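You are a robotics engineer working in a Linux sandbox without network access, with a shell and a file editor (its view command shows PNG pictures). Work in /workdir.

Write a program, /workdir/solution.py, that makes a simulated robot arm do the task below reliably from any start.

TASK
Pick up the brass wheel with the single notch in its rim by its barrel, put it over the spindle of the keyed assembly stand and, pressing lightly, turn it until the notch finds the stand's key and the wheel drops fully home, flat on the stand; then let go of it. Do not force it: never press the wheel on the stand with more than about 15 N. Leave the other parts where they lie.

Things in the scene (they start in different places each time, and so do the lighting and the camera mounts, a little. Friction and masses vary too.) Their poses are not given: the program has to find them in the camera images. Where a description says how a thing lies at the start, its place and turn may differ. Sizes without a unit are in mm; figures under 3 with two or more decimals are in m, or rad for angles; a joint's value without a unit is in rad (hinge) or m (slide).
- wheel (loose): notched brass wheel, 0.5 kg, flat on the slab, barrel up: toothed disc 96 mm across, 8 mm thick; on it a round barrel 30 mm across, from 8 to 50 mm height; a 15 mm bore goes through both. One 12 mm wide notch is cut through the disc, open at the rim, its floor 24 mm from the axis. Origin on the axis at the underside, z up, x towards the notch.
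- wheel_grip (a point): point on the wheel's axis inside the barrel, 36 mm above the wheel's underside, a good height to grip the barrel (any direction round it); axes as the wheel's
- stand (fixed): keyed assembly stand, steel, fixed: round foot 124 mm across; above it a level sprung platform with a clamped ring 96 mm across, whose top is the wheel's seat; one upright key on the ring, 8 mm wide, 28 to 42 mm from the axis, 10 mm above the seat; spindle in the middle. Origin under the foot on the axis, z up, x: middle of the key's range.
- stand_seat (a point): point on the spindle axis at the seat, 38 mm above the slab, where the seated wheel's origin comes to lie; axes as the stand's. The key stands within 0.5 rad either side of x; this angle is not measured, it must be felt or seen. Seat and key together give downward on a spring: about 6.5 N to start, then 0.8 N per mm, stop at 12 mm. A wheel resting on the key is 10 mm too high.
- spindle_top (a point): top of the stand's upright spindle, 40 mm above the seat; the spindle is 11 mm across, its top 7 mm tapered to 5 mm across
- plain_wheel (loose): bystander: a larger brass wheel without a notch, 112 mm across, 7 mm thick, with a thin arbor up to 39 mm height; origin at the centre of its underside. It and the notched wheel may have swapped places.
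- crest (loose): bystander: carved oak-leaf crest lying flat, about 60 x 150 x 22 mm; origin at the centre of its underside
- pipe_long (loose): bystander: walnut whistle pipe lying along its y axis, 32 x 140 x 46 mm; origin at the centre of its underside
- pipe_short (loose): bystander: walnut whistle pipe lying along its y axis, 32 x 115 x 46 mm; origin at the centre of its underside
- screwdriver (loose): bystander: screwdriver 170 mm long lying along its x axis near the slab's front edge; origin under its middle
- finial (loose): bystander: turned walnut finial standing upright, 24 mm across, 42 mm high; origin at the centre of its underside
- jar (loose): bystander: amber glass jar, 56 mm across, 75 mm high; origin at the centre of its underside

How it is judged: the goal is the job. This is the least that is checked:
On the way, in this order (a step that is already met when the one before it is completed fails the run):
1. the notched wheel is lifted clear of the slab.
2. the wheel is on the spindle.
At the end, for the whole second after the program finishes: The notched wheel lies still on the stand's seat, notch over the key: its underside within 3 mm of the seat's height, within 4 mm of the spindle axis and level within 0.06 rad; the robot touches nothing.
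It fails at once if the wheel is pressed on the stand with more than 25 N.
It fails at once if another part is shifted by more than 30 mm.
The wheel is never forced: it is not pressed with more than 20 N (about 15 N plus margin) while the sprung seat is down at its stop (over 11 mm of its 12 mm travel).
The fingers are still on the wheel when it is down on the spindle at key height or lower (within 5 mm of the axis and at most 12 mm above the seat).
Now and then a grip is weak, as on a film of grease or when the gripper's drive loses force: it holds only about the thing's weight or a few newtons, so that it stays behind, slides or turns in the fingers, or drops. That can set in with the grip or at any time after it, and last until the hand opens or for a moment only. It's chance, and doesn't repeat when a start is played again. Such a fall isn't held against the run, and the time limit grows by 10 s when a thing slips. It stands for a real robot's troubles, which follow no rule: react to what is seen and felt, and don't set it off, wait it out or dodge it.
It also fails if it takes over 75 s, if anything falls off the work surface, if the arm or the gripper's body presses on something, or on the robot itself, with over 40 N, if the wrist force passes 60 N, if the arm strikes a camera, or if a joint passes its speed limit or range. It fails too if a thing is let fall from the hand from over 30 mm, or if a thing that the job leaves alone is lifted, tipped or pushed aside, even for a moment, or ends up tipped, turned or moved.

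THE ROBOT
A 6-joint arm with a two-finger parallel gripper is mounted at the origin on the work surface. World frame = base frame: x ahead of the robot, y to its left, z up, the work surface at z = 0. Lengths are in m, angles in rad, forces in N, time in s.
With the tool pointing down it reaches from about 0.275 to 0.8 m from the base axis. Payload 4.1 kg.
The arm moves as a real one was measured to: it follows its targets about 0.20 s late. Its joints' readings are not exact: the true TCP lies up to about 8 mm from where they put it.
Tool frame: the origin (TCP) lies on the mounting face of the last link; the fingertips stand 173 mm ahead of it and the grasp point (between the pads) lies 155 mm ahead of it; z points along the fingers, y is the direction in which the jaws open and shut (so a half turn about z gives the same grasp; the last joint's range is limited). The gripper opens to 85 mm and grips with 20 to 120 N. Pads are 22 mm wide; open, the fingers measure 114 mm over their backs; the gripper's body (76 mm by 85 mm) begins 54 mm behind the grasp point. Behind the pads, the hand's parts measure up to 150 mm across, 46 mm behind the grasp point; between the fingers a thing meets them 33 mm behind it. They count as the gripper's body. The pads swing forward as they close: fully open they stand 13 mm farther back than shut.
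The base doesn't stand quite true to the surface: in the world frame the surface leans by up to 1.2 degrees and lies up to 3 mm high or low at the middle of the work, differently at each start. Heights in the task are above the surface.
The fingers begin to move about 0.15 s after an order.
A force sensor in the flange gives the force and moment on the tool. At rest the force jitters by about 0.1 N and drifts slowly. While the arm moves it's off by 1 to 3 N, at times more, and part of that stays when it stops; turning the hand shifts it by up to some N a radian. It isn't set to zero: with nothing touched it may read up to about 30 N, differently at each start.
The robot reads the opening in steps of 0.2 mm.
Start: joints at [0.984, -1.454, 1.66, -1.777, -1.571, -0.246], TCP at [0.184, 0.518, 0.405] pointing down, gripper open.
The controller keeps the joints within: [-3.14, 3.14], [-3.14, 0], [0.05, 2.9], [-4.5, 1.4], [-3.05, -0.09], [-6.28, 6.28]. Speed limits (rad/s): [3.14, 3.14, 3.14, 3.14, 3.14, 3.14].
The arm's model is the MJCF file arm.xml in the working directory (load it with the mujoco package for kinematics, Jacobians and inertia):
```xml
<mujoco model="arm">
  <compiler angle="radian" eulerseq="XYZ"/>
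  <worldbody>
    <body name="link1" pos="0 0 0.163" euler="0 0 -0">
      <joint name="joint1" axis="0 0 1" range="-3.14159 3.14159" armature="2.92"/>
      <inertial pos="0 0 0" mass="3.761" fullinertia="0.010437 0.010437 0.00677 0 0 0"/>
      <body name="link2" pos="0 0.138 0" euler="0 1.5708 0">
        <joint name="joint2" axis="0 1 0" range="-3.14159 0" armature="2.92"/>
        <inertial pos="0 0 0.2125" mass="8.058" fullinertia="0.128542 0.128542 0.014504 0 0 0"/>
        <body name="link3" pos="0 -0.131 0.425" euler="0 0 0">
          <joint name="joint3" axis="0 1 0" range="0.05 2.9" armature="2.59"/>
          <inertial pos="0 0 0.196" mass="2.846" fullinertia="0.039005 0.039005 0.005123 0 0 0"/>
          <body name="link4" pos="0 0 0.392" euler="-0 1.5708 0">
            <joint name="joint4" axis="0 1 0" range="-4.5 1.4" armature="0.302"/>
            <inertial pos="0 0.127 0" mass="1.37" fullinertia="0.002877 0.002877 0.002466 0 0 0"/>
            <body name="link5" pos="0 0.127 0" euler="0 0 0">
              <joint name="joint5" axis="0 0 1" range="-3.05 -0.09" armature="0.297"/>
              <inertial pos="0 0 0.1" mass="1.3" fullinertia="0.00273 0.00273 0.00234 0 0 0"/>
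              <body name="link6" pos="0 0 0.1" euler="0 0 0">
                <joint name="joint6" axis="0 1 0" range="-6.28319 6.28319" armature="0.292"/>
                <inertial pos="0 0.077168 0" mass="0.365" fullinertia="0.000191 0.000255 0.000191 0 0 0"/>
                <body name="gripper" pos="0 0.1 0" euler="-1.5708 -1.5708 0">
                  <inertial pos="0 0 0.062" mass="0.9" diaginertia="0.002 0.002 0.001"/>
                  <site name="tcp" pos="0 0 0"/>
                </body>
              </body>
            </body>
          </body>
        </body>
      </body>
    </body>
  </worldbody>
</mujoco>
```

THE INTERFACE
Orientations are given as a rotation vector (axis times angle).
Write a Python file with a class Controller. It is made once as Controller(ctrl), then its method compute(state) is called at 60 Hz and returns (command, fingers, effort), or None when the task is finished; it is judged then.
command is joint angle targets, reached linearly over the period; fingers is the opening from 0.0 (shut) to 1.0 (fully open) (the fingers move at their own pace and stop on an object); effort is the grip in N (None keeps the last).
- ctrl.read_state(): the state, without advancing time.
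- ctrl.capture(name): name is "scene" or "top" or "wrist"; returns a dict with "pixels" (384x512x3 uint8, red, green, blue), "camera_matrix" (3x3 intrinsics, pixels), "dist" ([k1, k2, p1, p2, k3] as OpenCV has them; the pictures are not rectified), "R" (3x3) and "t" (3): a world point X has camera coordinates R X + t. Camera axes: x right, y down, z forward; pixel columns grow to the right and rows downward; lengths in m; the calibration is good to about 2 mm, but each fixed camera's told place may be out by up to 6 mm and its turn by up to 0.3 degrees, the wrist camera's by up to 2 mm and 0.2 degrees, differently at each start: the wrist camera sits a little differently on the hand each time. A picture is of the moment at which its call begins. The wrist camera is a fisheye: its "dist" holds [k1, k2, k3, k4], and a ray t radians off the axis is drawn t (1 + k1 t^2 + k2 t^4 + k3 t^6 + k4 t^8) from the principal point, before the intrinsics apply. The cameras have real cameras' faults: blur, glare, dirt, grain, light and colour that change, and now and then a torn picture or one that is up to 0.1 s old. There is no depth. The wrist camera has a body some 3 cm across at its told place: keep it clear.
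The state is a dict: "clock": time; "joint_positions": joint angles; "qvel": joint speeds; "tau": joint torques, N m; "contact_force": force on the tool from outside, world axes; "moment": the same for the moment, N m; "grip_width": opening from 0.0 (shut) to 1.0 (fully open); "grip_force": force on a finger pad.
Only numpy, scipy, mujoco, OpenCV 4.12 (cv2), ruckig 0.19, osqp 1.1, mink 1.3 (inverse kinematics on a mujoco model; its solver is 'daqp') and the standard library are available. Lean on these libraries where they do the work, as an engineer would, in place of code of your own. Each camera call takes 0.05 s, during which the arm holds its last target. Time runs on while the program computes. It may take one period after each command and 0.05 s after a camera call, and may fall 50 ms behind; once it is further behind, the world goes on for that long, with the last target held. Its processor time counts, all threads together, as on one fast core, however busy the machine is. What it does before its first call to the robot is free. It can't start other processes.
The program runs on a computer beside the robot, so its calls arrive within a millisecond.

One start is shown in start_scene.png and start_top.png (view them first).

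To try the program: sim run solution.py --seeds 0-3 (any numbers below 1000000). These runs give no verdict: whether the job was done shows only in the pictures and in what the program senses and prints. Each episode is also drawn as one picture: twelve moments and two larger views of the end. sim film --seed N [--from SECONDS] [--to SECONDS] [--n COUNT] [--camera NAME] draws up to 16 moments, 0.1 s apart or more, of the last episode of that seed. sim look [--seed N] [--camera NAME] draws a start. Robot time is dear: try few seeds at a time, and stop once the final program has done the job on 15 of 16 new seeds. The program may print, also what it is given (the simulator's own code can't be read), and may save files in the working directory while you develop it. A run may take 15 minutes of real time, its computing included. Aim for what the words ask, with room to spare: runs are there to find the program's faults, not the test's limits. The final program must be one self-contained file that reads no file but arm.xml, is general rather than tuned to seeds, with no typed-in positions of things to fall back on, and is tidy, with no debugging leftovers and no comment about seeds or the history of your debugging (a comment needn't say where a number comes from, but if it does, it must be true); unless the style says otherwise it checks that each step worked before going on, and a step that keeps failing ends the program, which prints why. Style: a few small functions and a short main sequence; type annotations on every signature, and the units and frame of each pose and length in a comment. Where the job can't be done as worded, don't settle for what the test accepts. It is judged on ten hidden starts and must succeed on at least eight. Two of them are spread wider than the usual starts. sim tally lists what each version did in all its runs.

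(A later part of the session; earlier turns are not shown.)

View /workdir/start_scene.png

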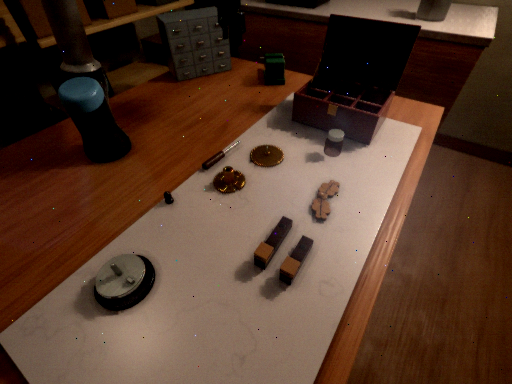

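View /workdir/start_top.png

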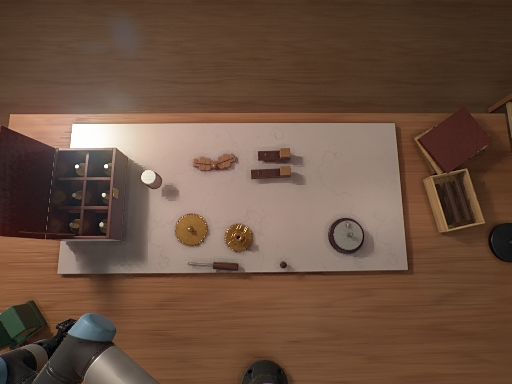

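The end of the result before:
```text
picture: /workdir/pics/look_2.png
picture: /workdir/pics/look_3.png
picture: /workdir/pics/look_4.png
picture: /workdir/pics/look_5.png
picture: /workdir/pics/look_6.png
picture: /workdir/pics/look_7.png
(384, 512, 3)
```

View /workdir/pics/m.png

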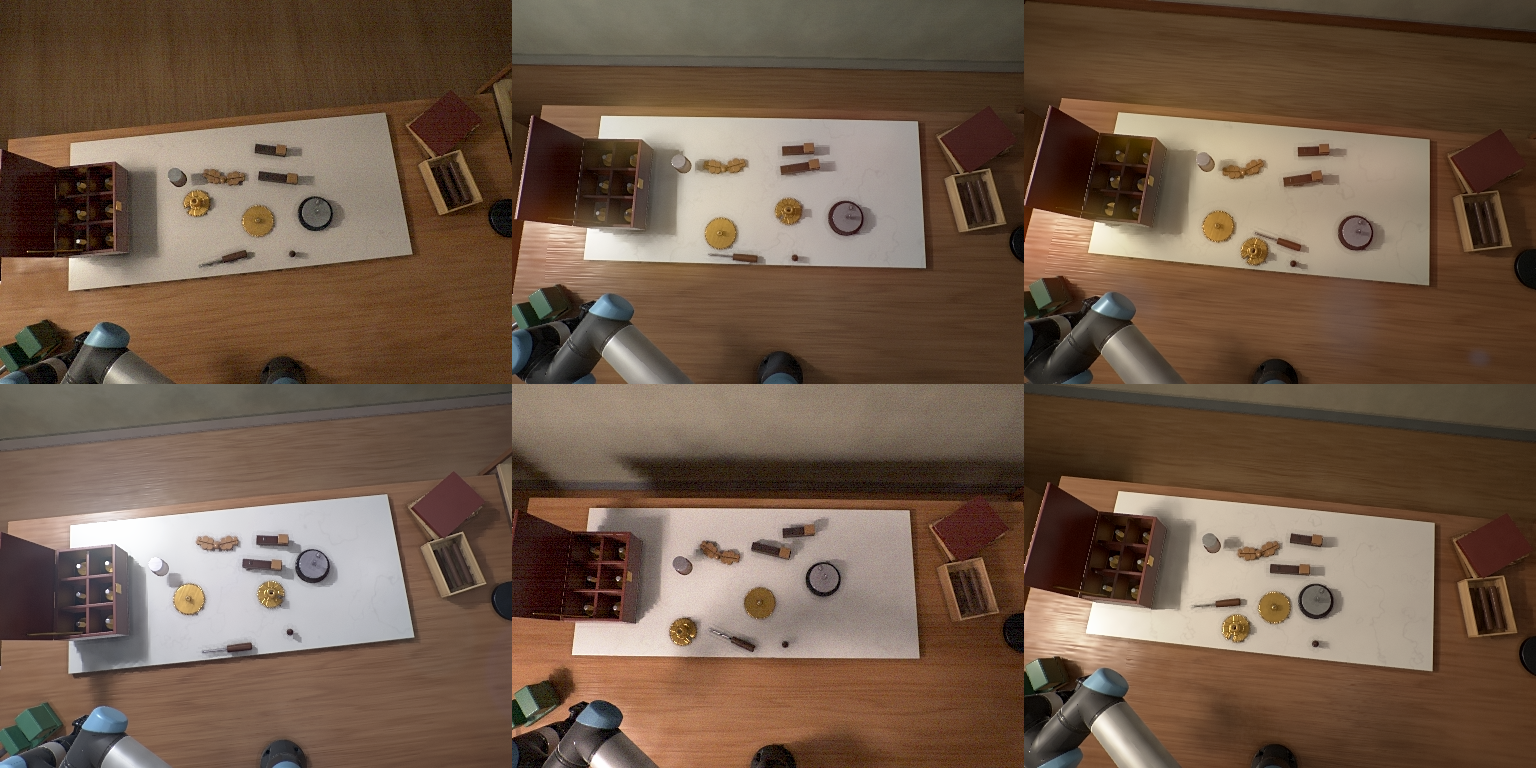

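```bash
cd /workdir; mkdir -p data dev; cat > dev/probe0.py <<'E'
import numpy as np, pickle, os, glob
class Controller:
    def __init__(s, ctrl):
        s.c=ctrl
    def compute(s, st):
        d={'st':st}
        for n in ['top','scene','wrist']:
            d[n]=[s.c.capture(n) for _ in range(3 if n=='top' else 1)]
        k=len(glob.glob('/workdir/data/start_*.pkl'))
        import time
        f=f'/workdir/data/start_{time.time_ns()}.pkl'
        pickle.dump(d,open(f,'wb'))
        np.set_printoptions(precision=4,suppress=True)
        print(f)
        if k<2:
            print(st)
            for n in ['top','scene','wrist']:
                c=d[n][0]; print(n,c['camera_matrix'],c['dist'],c['R'],-c['R'].T@c['t'])
        return None
E
time sim run dev/probe0.py --seeds 0-1; ls data pics
```

```text
seed 0: ran (1.55 s)
  peaks (forces smoothed over 0.04 s; joint_speed as a share of its limit): {'wrist_N': 0.02, 'joint_speed': 0.0}
  printed:
    /workdir/data/start_1799213526619218633.pkl
    {'clock': 0.0, 'joint_positions': array([ 0.9839, -1.4535,  1.66  , -1.7773, -1.5708, -0.2461]), 'qvel': array([ 0.0004, -0.0003,  0.0002, -0.0009, -0.    ,  0.0002]), 'tau': array([  0.0044, -28.1106, -22.55  ,  -2.5406,  -0.0249,   0.0244]), 'contact_force': array([  9.0408,  17.1942, -28.7886]), 'moment': array([ 0.4383, -0.5421, -0.1856]), 'grip_force': 0.0, 'grip_width': 1.0001405152224825}
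    top [[345.12     0.     263.2173]
     [  0.     344.7467 191.98  ]
     [  0.       0.       1.    ]] [-0.0546  0.0641  0.0003 -0.     -0.0207] [[-0.0255 -0.9996 -0.0133]
     [-0.9778  0.0277 -0.2075]
     [ 0.2078  0.0077 -0.9781]] [ 0.3855 -0.0123  1.2145]
    scene [[264.2133   0.     255.5   ]
     [  0.     264.2133 191.5   ]
     [  0.       0.       1.    ]] [-0.0033  0.0014  0.      0.      0.    ] [[ 0.8445  0.5355  0.0059]
     [ 0.4071 -0.6348 -0.6568]
     [-0.348   0.5571 -0.754 ]] [ 0.8377 -0.3534  0.582 ]
    wrist [[239.696    0.     264.1496]
     [  0.     239.792  190.876 ]
     [  0.       0.       1.    ]] [-0.0232 -0.0004 -0.0001 -0.0005] [[ 0.9428 -0.3335 -0.0007]
     [-0.315  -0.8912  0.3264]
     [-0.1095 -0.3075 -0.9452]] [0.1996 0.6019 0.3728]
seed 1: ran (1.55 s)
  peaks (forces smoothed over 0.04 s; joint_speed as a share of its limit): {'wrist_N': 0.02, 'joint_speed': 0.0}
  printed:
    /workdir/data/start_1799213526065802657.pkl
    {'clock': 0.0, 'joint_positions': array([ 0.9839, -1.4535,  1.66  , -1.7773, -1.5708, -0.2461]), 'qvel': array([ 0.0001,  0.0002, -0.0004, -0.0004,  0.0012,  0.0003]), 'tau': array([ -0.4831, -27.4446, -22.6352,  -2.5635,   0.0316,   0.0567]), 'contact_force': array([  2.5101, -16.5217,  -7.427 ]), 'moment': array([-0.1829,  0.0629, -0.1939]), 'grip_force': 0.0, 'grip_width': 1.0001405152224825}
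    top [[345.12     0.     263.2173]
     [  0.     344.7467 191.98  ]
     [  0.       0.       1.    ]] [-0.0546  0.0641  0.0003 -0.     -0.0207] [[-0.0402 -0.9992 -0.0078]
     [-0.979   0.0409 -0.1995]
     [ 0.1997 -0.0004 -0.9799]] [0.388  0.0131 1.2368]
    scene [[264.2133   0.     255.5   ]
     [  0.     264.2133 191.5   ]
     [  0.       0.       1.    ]] [-0.0033  0.0014  0.      0.      0.    ] [[ 0.8573  0.5147 -0.0082]
     [ 0.3598 -0.6105 -0.7056]
     [-0.3681  0.602  -0.7086]] [ 0.8493 -0.3677  0.5415]
    wrist [[239.696    0.     264.1496]
     [  0.     239.792  190.876 ]
     [  0.       0.       1.    ]] [-0.0232 -0.0004 -0.0001 -0.0005] [[ 0.9428 -0.3335 -0.0007]
     [-0.315  -0.8912  0.3264]
     [-0.1095 -0.3075 -0.9452]] [0.1996 0.6019 0.3728]
2 run
data:
start_1799213526065802657.pkl
start_1799213526619218633.pkl

pics:
look_1.png
look_2.png
look_3.png
look_4.png
look_5.png
look_6.png
look_7.png
m.png

real	0m3.293s
user	0m0.020s
sys	0m0.004s
```

```bash
cd /workdir; sim run dev/probe0.py --seeds 2-15 | grep -E "seed|pkl" | paste - - ; cat > dev/k.py <<'E'
import mujoco,numpy as np,pickle,glob
np.set_printoptions(precision=4,suppress=True)
m=mujoco.MjModel.from_xml_path('arm.xml');d=mujoco.MjData(m)
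for f in sorted(glob.glob('data/start*'))[:4]:
    D=pickle.load(open(f,'rb'));d.qpos[:]=D['st']['joint_positions'];mujoco.mj_kinematics(m,d)
    R=d.site_xmat[0].reshape(3,3);p=d.site_xpos[0];c=D['wrist'][0]
    print(p,R,R.T@(-c['R'].T@c['t']-p),R.T@c['R'].T,sep='\n')
E
python dev/k.py
```

```text
seed 2: ran (1.55 s)	    /workdir/data/start_1799213536521643146.pkl
seed 3: ran (1.55 s)	    /workdir/data/start_1799213536427688339.pkl
seed 4: ran (1.55 s)	    /workdir/data/start_1799213536707151839.pkl
seed 5: ran (1.55 s)	    /workdir/data/start_1799213536737258680.pkl
seed 6: ran (1.55 s)	    /workdir/data/start_1799213539968446221.pkl
seed 7: ran (1.55 s)	    /workdir/data/start_1799213539503162128.pkl
seed 8: ran (1.55 s)	    /workdir/data/start_1799213541028908010.pkl
seed 9: ran (1.55 s)	    /workdir/data/start_1799213540637459790.pkl
seed 10: ran (1.55 s)	    /workdir/data/start_1799213543299099704.pkl
seed 11: ran (1.55 s)	    /workdir/data/start_1799213543654142237.pkl
seed 12: ran (1.55 s)	    /workdir/data/start_1799213544735680151.pkl
seed 13: ran (1.55 s)	    /workdir/data/start_1799213545199661553.pkl
seed 14: ran (1.55 s)	    /workdir/data/start_1799213546608944061.pkl
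seed 15: ran (1.55 s)	    /workdir/data/start_1799213547056528191.pkl
[0.1838 0.5184 0.4047]
[[ 0.3342  0.9425 -0.    ]
 [ 0.9425 -0.3342  0.    ]
 [-0.     -0.     -1.    ]]
[ 0.0841 -0.013   0.0319]
[[ 0.0008 -0.9452 -0.3264]
 [ 1.      0.001  -0.0004]
 [ 0.0007 -0.3264  0.9452]]
[0.1838 0.5183 0.4047]
[[ 0.3342  0.9425 -0.    ]
 [ 0.9425 -0.3342 -0.    ]
 [-0.      0.     -1.    ]]
[ 0.0841 -0.013   0.0319]
[[ 0.0008 -0.9452 -0.3264]
 [ 1.      0.001  -0.0004]
 [ 0.0007 -0.3264  0.9452]]
[0.1838 0.5184 0.4047]
[[ 0.3342  0.9425 -0.    ]
 [ 0.9425 -0.3342  0.    ]
 [-0.     -0.     -1.    ]]
[ 0.0841 -0.013   0.0319]
[[ 0.0008 -0.9452 -0.3264]
 [ 1.      0.001  -0.0004]
 [ 0.0007 -0.3264  0.9452]]
[0.1838 0.5184 0.4047]
[[ 0.3342  0.9425  0.    ]
 [ 0.9425 -0.3342 -0.    ]
 [-0.      0.     -1.    ]]
[ 0.0841 -0.013   0.0319]
[[ 0.0008 -0.9452 -0.3264]
 [ 1.      0.001  -0.0004]
 [ 0.0007 -0.3264  0.9452]]
```

```bash
cd /workdir; cat > dev/r.py <<'E'
import numpy as np,pickle,glob,cv2
def rect(c,z,res=0.002):
    xs=np.arange(0.85,0.25,-res);ys=np.arange(0.5,-0.5,-res)
    X,Y=np.meshgrid(xs,ys,indexing='ij');P=np.stack([X,Y,np.full_like(X,z)],-1).reshape(-1,3)
    uv=cv2.projectPoints(P,cv2.Rodrigues(c['R'])[0],c['t'],c['camera_matrix'],np.array(c['dist']))[0].reshape(*X.shape,2).astype(np.float32)
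    return cv2.remap(c['pixels'],uv,None,cv2.INTER_CUBIC)
im=[rect(pickle.load(open(f,'rb'))['top'][0],0.01)[...,::-1] for f in sorted(glob.glob('data/start*'))]
cv2.imwrite('pics/m.png',np.vstack([np.hstack(im[i:i+4]) for i in range(0,16,4)]))
E
python dev/r.py
```

View /workdir/pics/m.png

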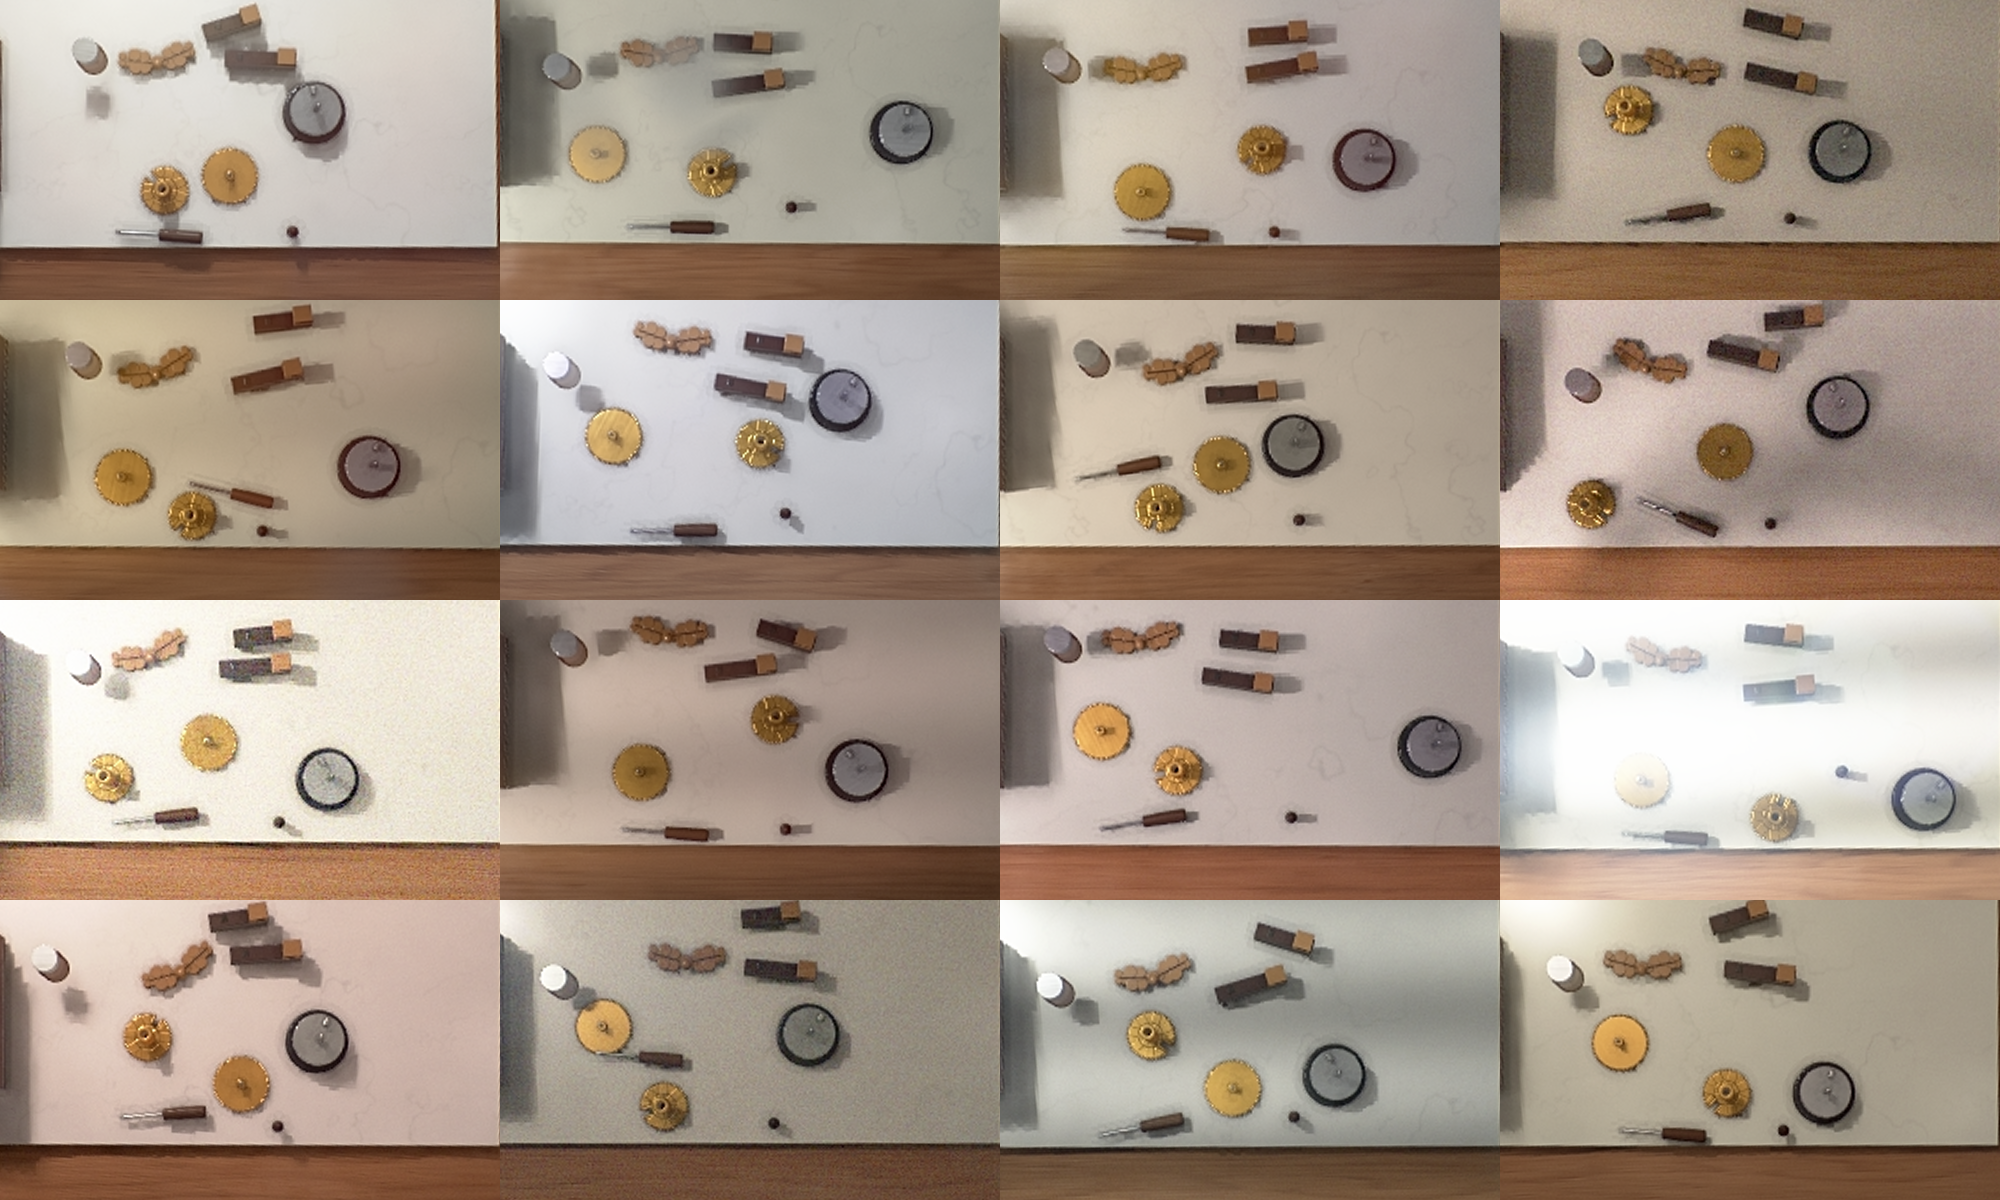

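```bash
cd /workdir; cat > dev/c.py <<'E'
import numpy as np,pickle,glob,cv2,time
RES=0.002
xs=np.arange(0.25,0.85,RES);ys=np.arange(-0.56,0.5,RES)
def rect(c,z):
    X,Y=np.meshgrid(xs,ys,indexing='ij');P=np.stack([X,Y,np.full_like(X,z)],-1).reshape(-1,3)
    uv=cv2.projectPoints(P,cv2.Rodrigues(c['R'])[0],c['t'],c['camera_matrix'],np.array(c['dist']))[0].reshape(*X.shape,2).astype(np.float32)
    return cv2.remap(c['pixels'],uv,None,cv2.INTER_LINEAR).astype(np.float32)
def ring(f,r,soft):
    f=cv2.GaussianBlur(f,(0,0),1.0)
    gi,gj=np.gradient(f);n=np.hypot(gi,gj)+soft
    k=np.arange(-36,37);I,J=np.meshgrid(k,k,indexing='ij');rr=np.hypot(I,J)+1e-9
    w=np.exp(-0.5*(rr-r/RES)**2/0.8**2);w/=w.sum()
    return cv2.filter2D(gi/n,-1,w*I/rr)+cv2.filter2D(gj/n,-1,w*J/rr)
def peaks(s,n=3):
    s=s.copy();o=[]
    for _ in range(n):
        i,j=np.unravel_index(s.argmax(),s.shape);o.append((round(float(xs[i]),3),round(float(ys[j]),3),round(float(s[i,j]),2)));cv2.circle(s,(int(j),int(i)),20,-9,-1)
    return o
for f in sorted(glob.glob('data/start*')):
    c=pickle.load(open(f,'rb'))['top'][0];im=np.log(rect(c,0.01)+8)
    pale=im[...,2]-0.5*(im[...,0]+im[...,1])
    print('w',peaks(ring(pale,0.047,0.01)),'p',peaks(ring(pale,0.055,0.01),1),'s',peaks(ring(im.mean(2),0.062,0.03),3))
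E
python dev/c.py
```

```text
w [(0.47, 0.172, 0.87), (0.498, 0.042, 0.73), (0.828, 0.026, 0.33)] p [(0.498, 0.04, 0.9)] s [(0.626, -0.128, 0.76), (0.496, 0.04, 0.63), (0.762, 0.026, 0.39)]
w [(0.506, 0.074, 0.85), (0.54, 0.306, 0.54), (0.82, -0.546, 0.31)] p [(0.542, 0.306, 0.81)] s [(0.586, -0.304, 0.77), (0.542, 0.304, 0.59), (0.516, 0.07, 0.36)]
w [(0.55, -0.024, 0.9), (0.466, 0.216, 0.74), (0.694, 0.272, 0.4)] p [(0.466, 0.214, 0.91)] s [(0.53, -0.228, 0.84), (0.466, 0.214, 0.66), (0.74, -0.04, 0.44)]
w [(0.63, 0.242, 0.84), (0.544, 0.03, 0.62), (0.816, -0.548, 0.4)] p [(0.542, 0.026, 0.89)] s [(0.548, -0.18, 0.88), (0.542, 0.028, 0.64), (0.816, -0.05, 0.4)]
w [(0.418, 0.114, 0.88), (0.498, 0.256, 0.71), (0.832, -0.076, 0.42)] p [(0.496, 0.252, 0.89)] s [(0.516, -0.238, 0.84), (0.494, 0.252, 0.65), (0.428, 0.106, 0.41)]
w [(0.564, -0.02, 0.88), (0.578, 0.274, 0.71), (0.75, 0.116, 0.29)] p [(0.578, 0.272, 0.89)] s [(0.65, -0.18, 0.85), (0.578, 0.272, 0.58), (0.548, -0.016, 0.34)]
w [(0.434, 0.18, 0.87), (0.52, 0.058, 0.69), (0.728, 0.164, 0.33)] p [(0.52, 0.056, 0.9)] s [(0.56, -0.086, 0.89), (0.52, 0.056, 0.66), (0.428, 0.172, 0.32)]
w [(0.442, 0.318, 0.89), (0.546, 0.056, 0.65), (0.424, -0.546, 0.42)] p [(0.548, 0.05, 0.92)] s [(0.638, -0.176, 0.87), (0.546, 0.05, 0.62), (0.434, 0.308, 0.39)]
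w [(0.494, 0.282, 0.84), (0.566, 0.084, 0.69), (0.762, -0.042, 0.43)] p [(0.566, 0.082, 0.88)] s [(0.492, -0.154, 0.87), (0.564, 0.082, 0.56), (0.74, -0.024, 0.39)]
w [(0.612, -0.05, 0.89), (0.506, 0.22, 0.76), (0.766, 0.118, 0.34)] p [(0.506, 0.218, 0.91)] s [(0.51, -0.214, 0.87), (0.506, 0.216, 0.69), (0.822, 0.18, 0.36)]
w [(0.508, 0.144, 0.88), (0.588, 0.298, 0.73), (0.762, 0.172, 0.35)] p [(0.588, 0.296, 0.89)] s [(0.556, -0.36, 0.8), (0.588, 0.296, 0.66), (0.732, 0.038, 0.38)]
w [(0.416, -0.048, 0.75), (0.452, -0.356, 0.5), (0.484, 0.218, 0.41)] p [(0.49, 0.218, 0.5)] s [(0.452, -0.348, 0.74), (0.4, -0.052, 0.35), (0.432, -0.39, 0.3)]
w [(0.576, 0.204, 0.88), (0.484, 0.018, 0.71), (0.824, 0.012, 0.35)] p [(0.482, 0.016, 0.9)] s [(0.568, -0.134, 0.88), (0.48, 0.016, 0.63), (0.754, -0.018, 0.42)]
w [(0.438, 0.172, 0.86), (0.598, 0.296, 0.76), (0.32, -0.362, 0.38)] p [(0.596, 0.292, 0.85)] s [(0.582, -0.116, 0.86), (0.596, 0.292, 0.58), (0.832, -0.04, 0.35)]
w [(0.58, 0.198, 0.87), (0.474, 0.034, 0.75), (0.312, 0.266, 0.36)] p [(0.474, 0.034, 0.9)] s [(0.5, -0.168, 0.87), (0.474, 0.034, 0.62), (0.57, 0.202, 0.38)]
w [(0.464, 0.048, 0.88), (0.566, 0.262, 0.74), (0.74, 0.24, 0.32)] p [(0.564, 0.258, 0.87)] s [(0.464, -0.148, 0.89), (0.564, 0.26, 0.65), (0.822, 0.024, 0.36)]
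```

```bash
cd /workdir; cat > dev/base.py <<'E'
from __future__ import annotations
import numpy as np, cv2, mujoco, mink, ruckig, pickle, time
DT=1/60; GRASP=0.155
RES=0.002
xs=np.arange(0.25,0.85,RES);ys=np.arange(-0.56,0.5,RES)
def rect(c,z):
    X,Y=np.meshgrid(xs,ys,indexing='ij');P=np.stack([X,Y,np.full_like(X,z)],-1).reshape(-1,3)
    uv=cv2.projectPoints(P,cv2.Rodrigues(c['R'])[0],c['t'],c['camera_matrix'],np.array(c['dist']))[0].reshape(*X.shape,2).astype(np.float32)
    return cv2.remap(c['pixels'],uv,None,cv2.INTER_LINEAR).astype(np.float32)
def ring(f,r,soft):
    f=cv2.GaussianBlur(f,(0,0),1.0)
    gi,gj=np.gradient(f);n=np.hypot(gi,gj)+soft
    k=np.arange(-36,37);I,J=np.meshgrid(k,k,indexing='ij');rr=np.hypot(I,J)+1e-9
    w=np.exp(-0.5*(rr-r/RES)**2/0.8**2);w/=w.sum()
    return cv2.filter2D(gi/n,-1,w*I/rr)+cv2.filter2D(gj/n,-1,w*J/rr)
def peak(s):
    i,j=np.unravel_index(s.argmax(),s.shape);return np.array([xs[i],ys[j]])
def coarse(c):
    im=np.log(rect(c,0.01)+8);pale=im[...,2]-0.5*(im[...,0]+im[...,1])
    return peak(ring(pale,0.047,0.01)),peak(ring(im.mean(2),0.062,0.03))
class Arm:
    def __init__(s,ctrl):
        s.ctrl=ctrl;s.model=mujoco.MjModel.from_xml_path('arm.xml');s.cfg=mink.Configuration(s.model)
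        s.task=mink.FrameTask('tcp','site',1.0,1.0);s.data=mujoco.MjData(s.model)
        s.state=ctrl.read_state();s.cfg.update(np.array(s.state['joint_positions']));s.target=s.pose();s.fingers=1.0;s.effort=60.;s.log=[];s.tag=''
    def pose(s):
        s.data.qpos[:]=s.state['joint_positions'];mujoco.mj_kinematics(s.model,s.data)
        R=s.data.site_xmat[0].reshape(3,3);return np.r_[s.data.site_xpos[0]+GRASP*R[:,2],np.arctan2(R[1,0],R[0,0])]
    def step(s,p):
        s.target=np.array(p);c,n=np.cos(p[3]),np.sin(p[3]);R=np.array([[c,n,0],[n,-c,0],[0,0,-1]])
        s.task.set_target(mink.SE3.from_rotation_and_translation(mink.SO3.from_matrix(R),s.target[:3]+[0,0,GRASP]))
        for _ in range(2): s.cfg.integrate_inplace(mink.solve_ik(s.cfg,[s.task],DT,'daqp',damping=1e-9,limits=[]),DT)
        s.state=yield s.cfg.q.copy(),s.fingers,s.effort
        st=s.state;s.log.append(np.r_[st['clock'],s.target,s.pose(),st['contact_force'],st['moment'],st['grip_width'],st['grip_force']])
    def wait(s,t):
        for _ in range(round(t/DT)): yield from s.step(s.target)
    def move(s,g,v=0.35,w=1.5,settle=0.5):
        i=ruckig.InputParameter(4);i.current_position=list(s.target);i.target_position=list(g)
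        i.max_velocity=[v,v,v,w];i.max_acceleration=[0.8]*3+[4];i.max_jerk=[5]*3+[25];i.synchronization=ruckig.Synchronization.Phase
        tr=ruckig.Trajectory(4);ruckig.Ruckig(4).calculate(i,tr)
        for t in np.arange(DT,tr.duration+DT,DT): yield from s.step(tr.at_time(min(t,tr.duration))[0])
        yield from s.wait(settle)
class Controller:
    def __init__(s,ctrl):
        s.arm=Arm(ctrl);s.g=main(s.arm);s.started=False
    def compute(s,st):
        try:
            if not s.started: s.started=True;return next(s.g)
            return s.g.send(st)
        except StopIteration: return None
E
cat dev/base.py - > dev/probe1.py <<'E'
def main(a):
    top=a.ctrl.capture('top');w,st=coarse(top);D={'top':top,'w':w,'s':st,'views':[]}
    for name,c in (('s',st),('w',w)):
        for off,z,yaw in ((0.06,0.19,0),(0.05,0.14,0),(0.0,0.14,0),(0.05,0.14,1.57),(0.05,0.14,3.14)):
            yield from a.move([c[0]-off*np.cos(yaw),c[1]-off*np.sin(yaw),z,yaw])
            D['views'].append((name,a.pose(),a.ctrl.capture('wrist')))
        yield from a.move(a.target+[0,0,0.05,0],settle=0)
    D['log']=np.array(a.log)
    f=f'/workdir/data/views_{time.time_ns()}.pkl';pickle.dump(D,open(f,'wb'));print(f,w,st)
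E
sim run dev/probe1.py --seeds 0-1
cat > dev/v.py <<'E'
import numpy as np,pickle,glob,cv2,sys
f=sorted(glob.glob('data/views*'))[int(sys.argv[1])];D=pickle.load(open(f,'rb'))
im=[v[2]['pixels'][...,::-1] for v in D['views']]
im=[im[i] for i in (0,1,2,3,5,6,7,8)]
cv2.imwrite('pics/m.png',np.vstack([np.hstack(im[:4]),np.hstack(im[4:])]))
E
python dev/v.py 0
```

View /workdir/pics/m.png

```text
seed 0: ran (23.02 s, 0.05 s of it while the program computed)
  peaks (forces smoothed over 0.04 s; joint_speed as a share of its limit): {'wrist_N': 1.05, 'joint_speed': 0.58}
  printed:
    /workdir/data/views_1799213657379690090.pkl [0.506 0.074] [ 0.586 -0.304]
seed 1: ran (22.47 s)
  peaks (forces smoothed over 0.04 s; joint_speed as a share of its limit): {'wrist_N': 1.12, 'joint_speed': 0.57}
  printed:
    /workdir/data/views_1799213657979689219.pkl [0.47  0.172] [ 0.626 -0.128]
seed 0 drawn, picture: /workdir/pics/film_18_0.png
seed 1 drawn, picture: /workdir/pics/film_18_1.png
2 run
```

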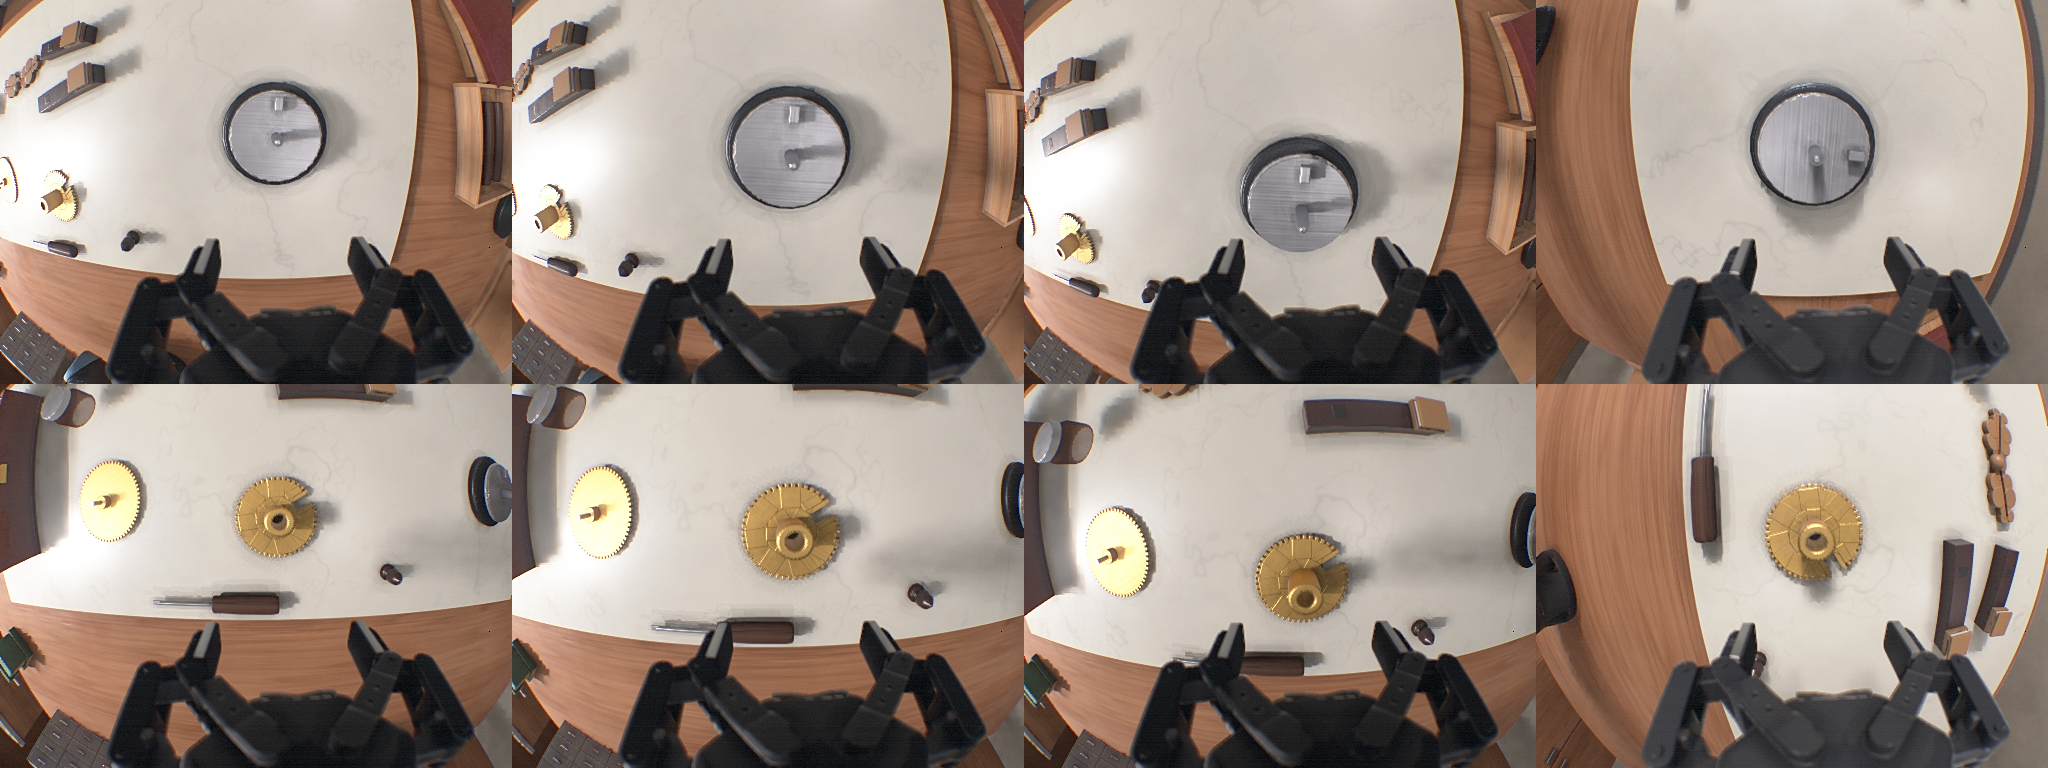

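```bash
cd /workdir; cat > dev/v2.py <<'E'
import numpy as np,pickle,glob,cv2,sys
def proj(c,P):
    return cv2.fisheye.projectPoints(P.reshape(1,-1,3),cv2.Rodrigues(c['R'])[0],c['t'],c['camera_matrix'],np.array(c['dist']))[0].reshape(*P.shape[:-1],2).astype(np.float32)
rows=[]
for f in sorted(glob.glob('data/views*')):
    D=pickle.load(open(f,'rb'))
    for nm,z in (('s',0.038),('w',0.008)):
        r=[]
        for n,p,c in D['views']:
            if n!=nm: continue
            g=np.arange(0.075,-0.075,-0.0004);X,Y=np.meshgrid(g+D[n][0],g+D[n][1],indexing='ij')
            r.append(cv2.remap(c['pixels'],proj(c,np.stack([X,Y,X*0+z],-1)),None,cv2.INTER_CUBIC)[...,::-1])
        rows.append(np.hstack(r))
cv2.imwrite('pics/m.png',np.vstack(rows))
E
python dev/v2.py
```

View /workdir/pics/m.png

View /workdir/pics/film_18_0.png

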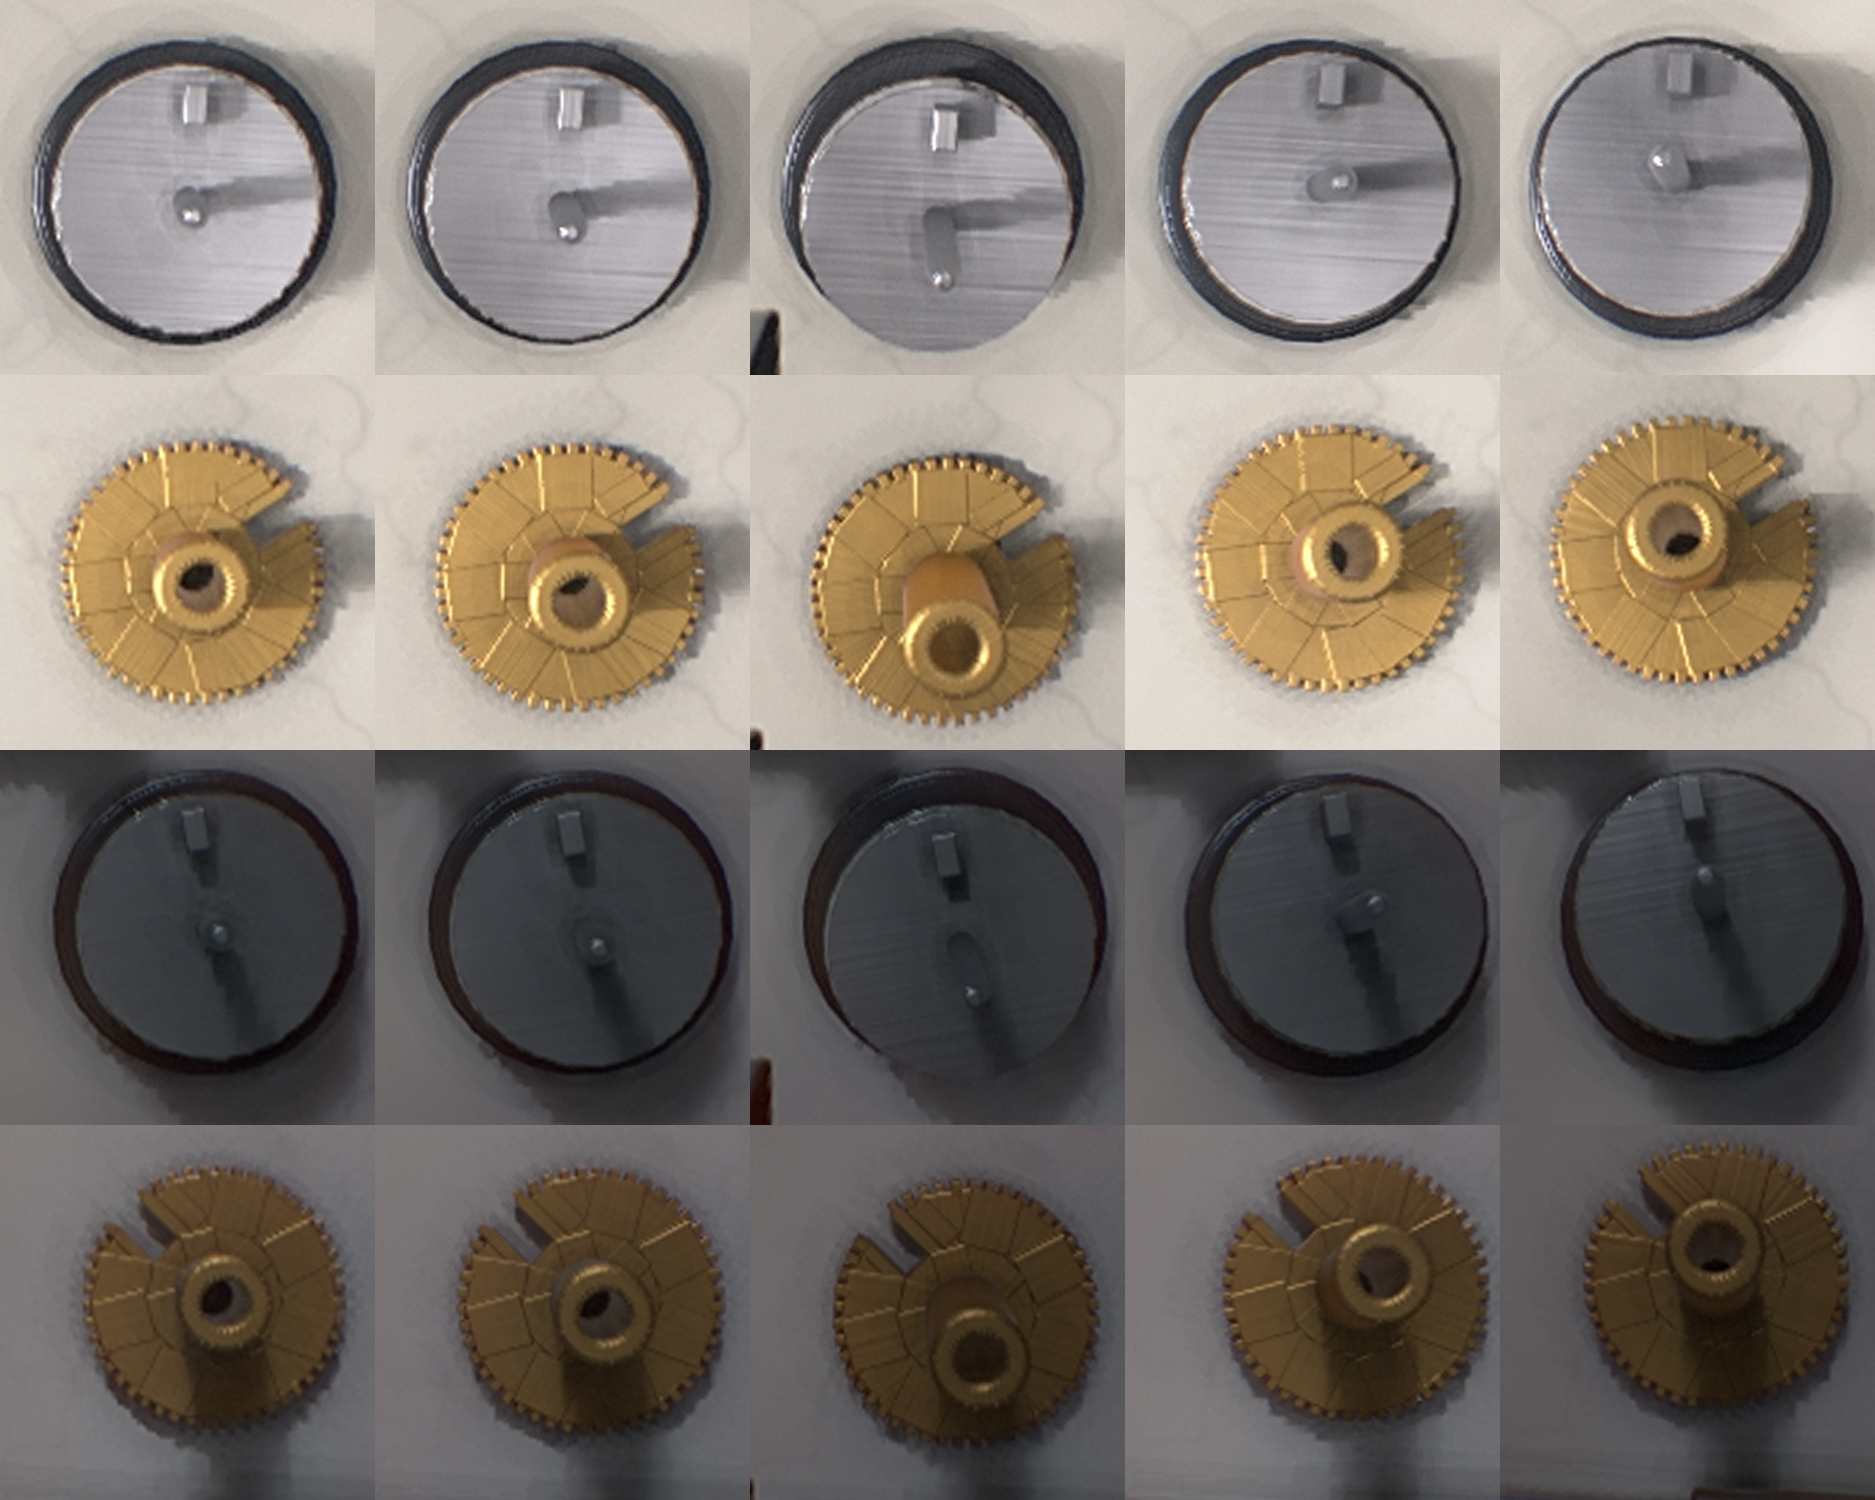

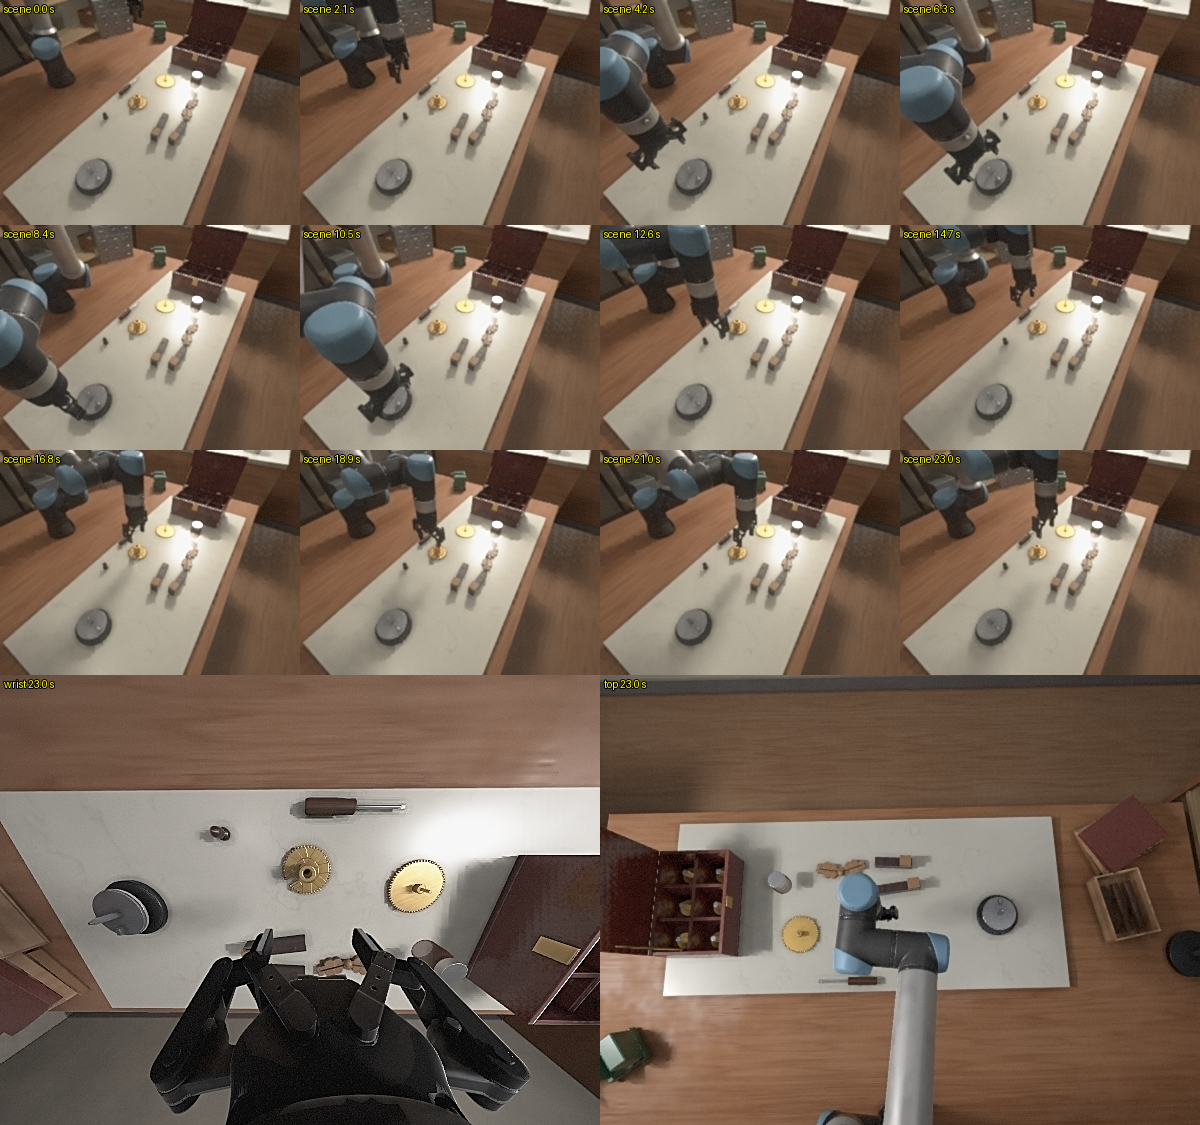

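```bash
cd /workdir; cat > dev/f.py <<'E'
import numpy as np,pickle,glob,cv2,sys
from scipy.optimize import least_squares
from scipy.ndimage import gaussian_filter
np.set_printoptions(precision=4,suppress=True,linewidth=160)
def proj(c,P):
    return cv2.fisheye.projectPoints(P.reshape(1,-1,3),cv2.Rodrigues(c['R'])[0],c['t'],c['camera_matrix'],np.array(c['dist']))[0].reshape(*P.shape[:-1],2).astype(np.float32)
def samp(c,P): return cv2.remap(c['pixels'].astype(np.float32),proj(c,P),None,cv2.INTER_LINEAR)
def bright(x): return np.log(x.mean(-1)+8)
def brass(x): return (0.5*(x[...,0]+x[...,1])-x[...,2])/(x.mean(-1)+20)
def fit(c,ctr,R,th,feat):
    o=-c['R'].T@c['t'];ctr=np.array(ctr,float)
    a=np.linspace(0,2*np.pi,240,endpoint=False);u=np.stack([np.cos(a),np.sin(a),0*a],-1)
    for span in (0.010,0.006,0.004,0.004):
        r=R+np.arange(-span,span,0.0002);P=ctr+u[:,None]*r[None,:,None]
        g=-gaussian_filter(feat(samp(c,P)),(2.5,4),order=(0,1),mode=('wrap','nearest'))
        E=P[np.arange(240),g.argmax(1)]
        def res(x):
            return np.min([np.linalg.norm(o[:2]+(E-o)[:,:2]*((x[2]-h-o[2])/(E[:,2]-o[2]))[:,None]-x[:2],axis=1) for h in (0,th)],0)-R
        s=least_squares(res,ctr,loss='cauchy',f_scale=0.0005,x_scale=0.001);ctr=s.x
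    return ctr,np.mean(abs(s.fun)<0.001),o
for f in sorted(glob.glob('data/views*')):
    D=pickle.load(open(f,'rb'))
    for n,p,c in D['views']:
        x,q,o=fit(c,[*D[n],0.066 if n=='s' else 0.036],*((0.048,0,bright) if n=='s' else (0.0465,0.008,brass)))
        print(n,x,round(q,2),o)
    L=D['log']
    print(L[150:230:4][:,[0,2,6,9,10,11]])
E
python dev/f.py
```

```text
s [ 0.5845 -0.302   0.0683] 1.0 [ 0.61   -0.2909  0.3131]
s [ 0.5849 -0.3018  0.0653] 1.0 [ 0.6201 -0.291   0.2631]
s [ 0.5866 -0.3018  0.0615] 0.74 [ 0.67   -0.291   0.2631]
s [ 0.5844 -0.3017  0.0649] 1.0 [ 0.573  -0.2699  0.2631]
s [ 0.5846 -0.3015  0.0648] 1.0 [ 0.5519 -0.3169  0.2631]
w [0.5045 0.0735 0.0375] 0.81 [0.5301 0.087  0.3131]
w [0.5046 0.0731 0.0389] 0.73 [0.5401 0.087  0.2631]
w [0.5059 0.0732 0.0369] 0.85 [0.59   0.087  0.2631]
w [0.5057 0.0716 0.0387] 0.96 [0.493  0.1081 0.2631]
w [0.5066 0.0732 0.039 ] 0.95 [0.4719 0.0611 0.2631]
[[  2.6167  -0.254   -0.1919  16.1422  11.0461 -29.0866]
 [  2.6833  -0.2709  -0.2144  16.1149  10.2647 -29.9254]
 [  2.75    -0.2843  -0.2354  17.1405  10.7602 -29.8768]
 [  2.8167  -0.2941  -0.254   16.9386   9.8623 -28.778 ]
 [  2.8833  -0.3003  -0.2696  17.2017   8.4779 -28.8316]
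 [  2.95    -0.3032  -0.282   17.3183   9.1705 -28.232 ]
 [  3.0167  -0.304   -0.291   16.3922   7.6887 -28.619 ]
 [  3.0833  -0.304   -0.2968  17.545    9.6199 -28.9368]
 [  3.15    -0.304   -0.3002  16.8485   8.8032 -29.5291]
 [  3.2167  -0.304   -0.302   16.6163   8.9611 -28.6411]
 [  3.2833  -0.304   -0.303   16.4857   9.408  -28.5928]
 [  3.35    -0.304   -0.3035  16.3757   9.3292 -28.5409]
 [  3.4167  -0.304   -0.3037  16.2869   9.4993 -28.7894]
 [  3.4833  -0.304   -0.3039  16.0941   9.6471 -28.6269]
 [  3.55    -0.304   -0.3039  16.1537   9.6193 -28.655 ]
 [  3.6667  -0.304   -0.304   16.1267   9.6627 -28.8787]
 [  3.7333  -0.304   -0.304   16.0904   9.7555 -28.8853]
 [  3.8     -0.304   -0.304   16.1201   9.4417 -28.4056]
 [  3.8667  -0.304   -0.304   16.1628   9.3393 -28.3216]
 [  3.9333  -0.304   -0.3041  15.5373   9.9234 -28.5711]]
s [ 0.633  -0.1346  0.0672] 1.0 [ 0.65   -0.1149  0.3131]
s [ 0.6331 -0.1343  0.0657] 1.0 [ 0.6601 -0.115   0.2631]
s [ 0.6352 -0.1341  0.065 ] 0.95 [ 0.71   -0.115   0.2631]
s [ 0.6309 -0.136   0.0638] 1.0 [ 0.613  -0.0939  0.2631]
s [ 0.6326 -0.1375  0.064 ] 0.96 [ 0.5919 -0.1409  0.2631]
w [0.4776 0.1641 0.0376] 0.92 [0.4941 0.185  0.3131]
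w [0.4778 0.1638 0.0375] 1.0 [0.5041 0.185  0.2631]
w [0.4785 0.1637 0.035 ] 0.95 [0.554  0.185  0.2631]
w [0.4769 0.1607 0.0368] 0.95 [0.457  0.2061 0.2631]
w [0.4792 0.1604 0.0373] 1.0 [0.4359 0.1591 0.2631]
[[  2.5667  -0.128   -0.1228  -4.4681 -16.5773  -8.0337]
 [  2.6333  -0.128   -0.1253  -4.7944 -16.1954  -7.3627]
 [  2.7     -0.128   -0.1266  -5.0448 -16.284   -7.3587]
 [  2.7667  -0.128   -0.1273  -5.2475 -16.03    -7.6347]
 [  2.8333  -0.128   -0.1277  -5.1412 -15.6898  -7.8491]
 [  2.9     -0.128   -0.1278  -5.3512 -15.843   -7.8537]
 [  2.9667  -0.128   -0.1279  -5.4367 -15.8379  -7.6575]
 [  3.0833  -0.128   -0.128   -5.2176 -15.9827  -7.6287]
 [  3.15    -0.128   -0.128   -5.2829 -15.8147  -7.5497]
 [  3.2167  -0.128   -0.128   -5.2277 -15.7699  -7.356 ]
 [  3.2833  -0.128   -0.128   -5.1602 -15.8089  -7.157 ]
 [  3.35    -0.128   -0.128   -5.9147 -16.6843  -6.8283]
 [  3.4167  -0.128   -0.1281  -4.4406 -15.9838  -6.0432]
 [  3.4833  -0.128   -0.1281  -4.2984 -16.1253  -7.0974]
 [  3.55    -0.128   -0.1281  -4.5749 -15.7769  -7.7566]
 [  3.6167  -0.128   -0.1281  -4.3864 -16.7835  -8.3811]
 [  3.6833  -0.128   -0.128   -5.0359 -16.2574  -8.7687]
 [  3.75    -0.128   -0.128   -3.8999 -15.9961  -8.208 ]
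 [  3.8167  -0.128   -0.128   -4.5395 -15.8336  -8.3102]
 [  3.8833  -0.128   -0.128   -4.934  -16.2913  -7.4368]]
```

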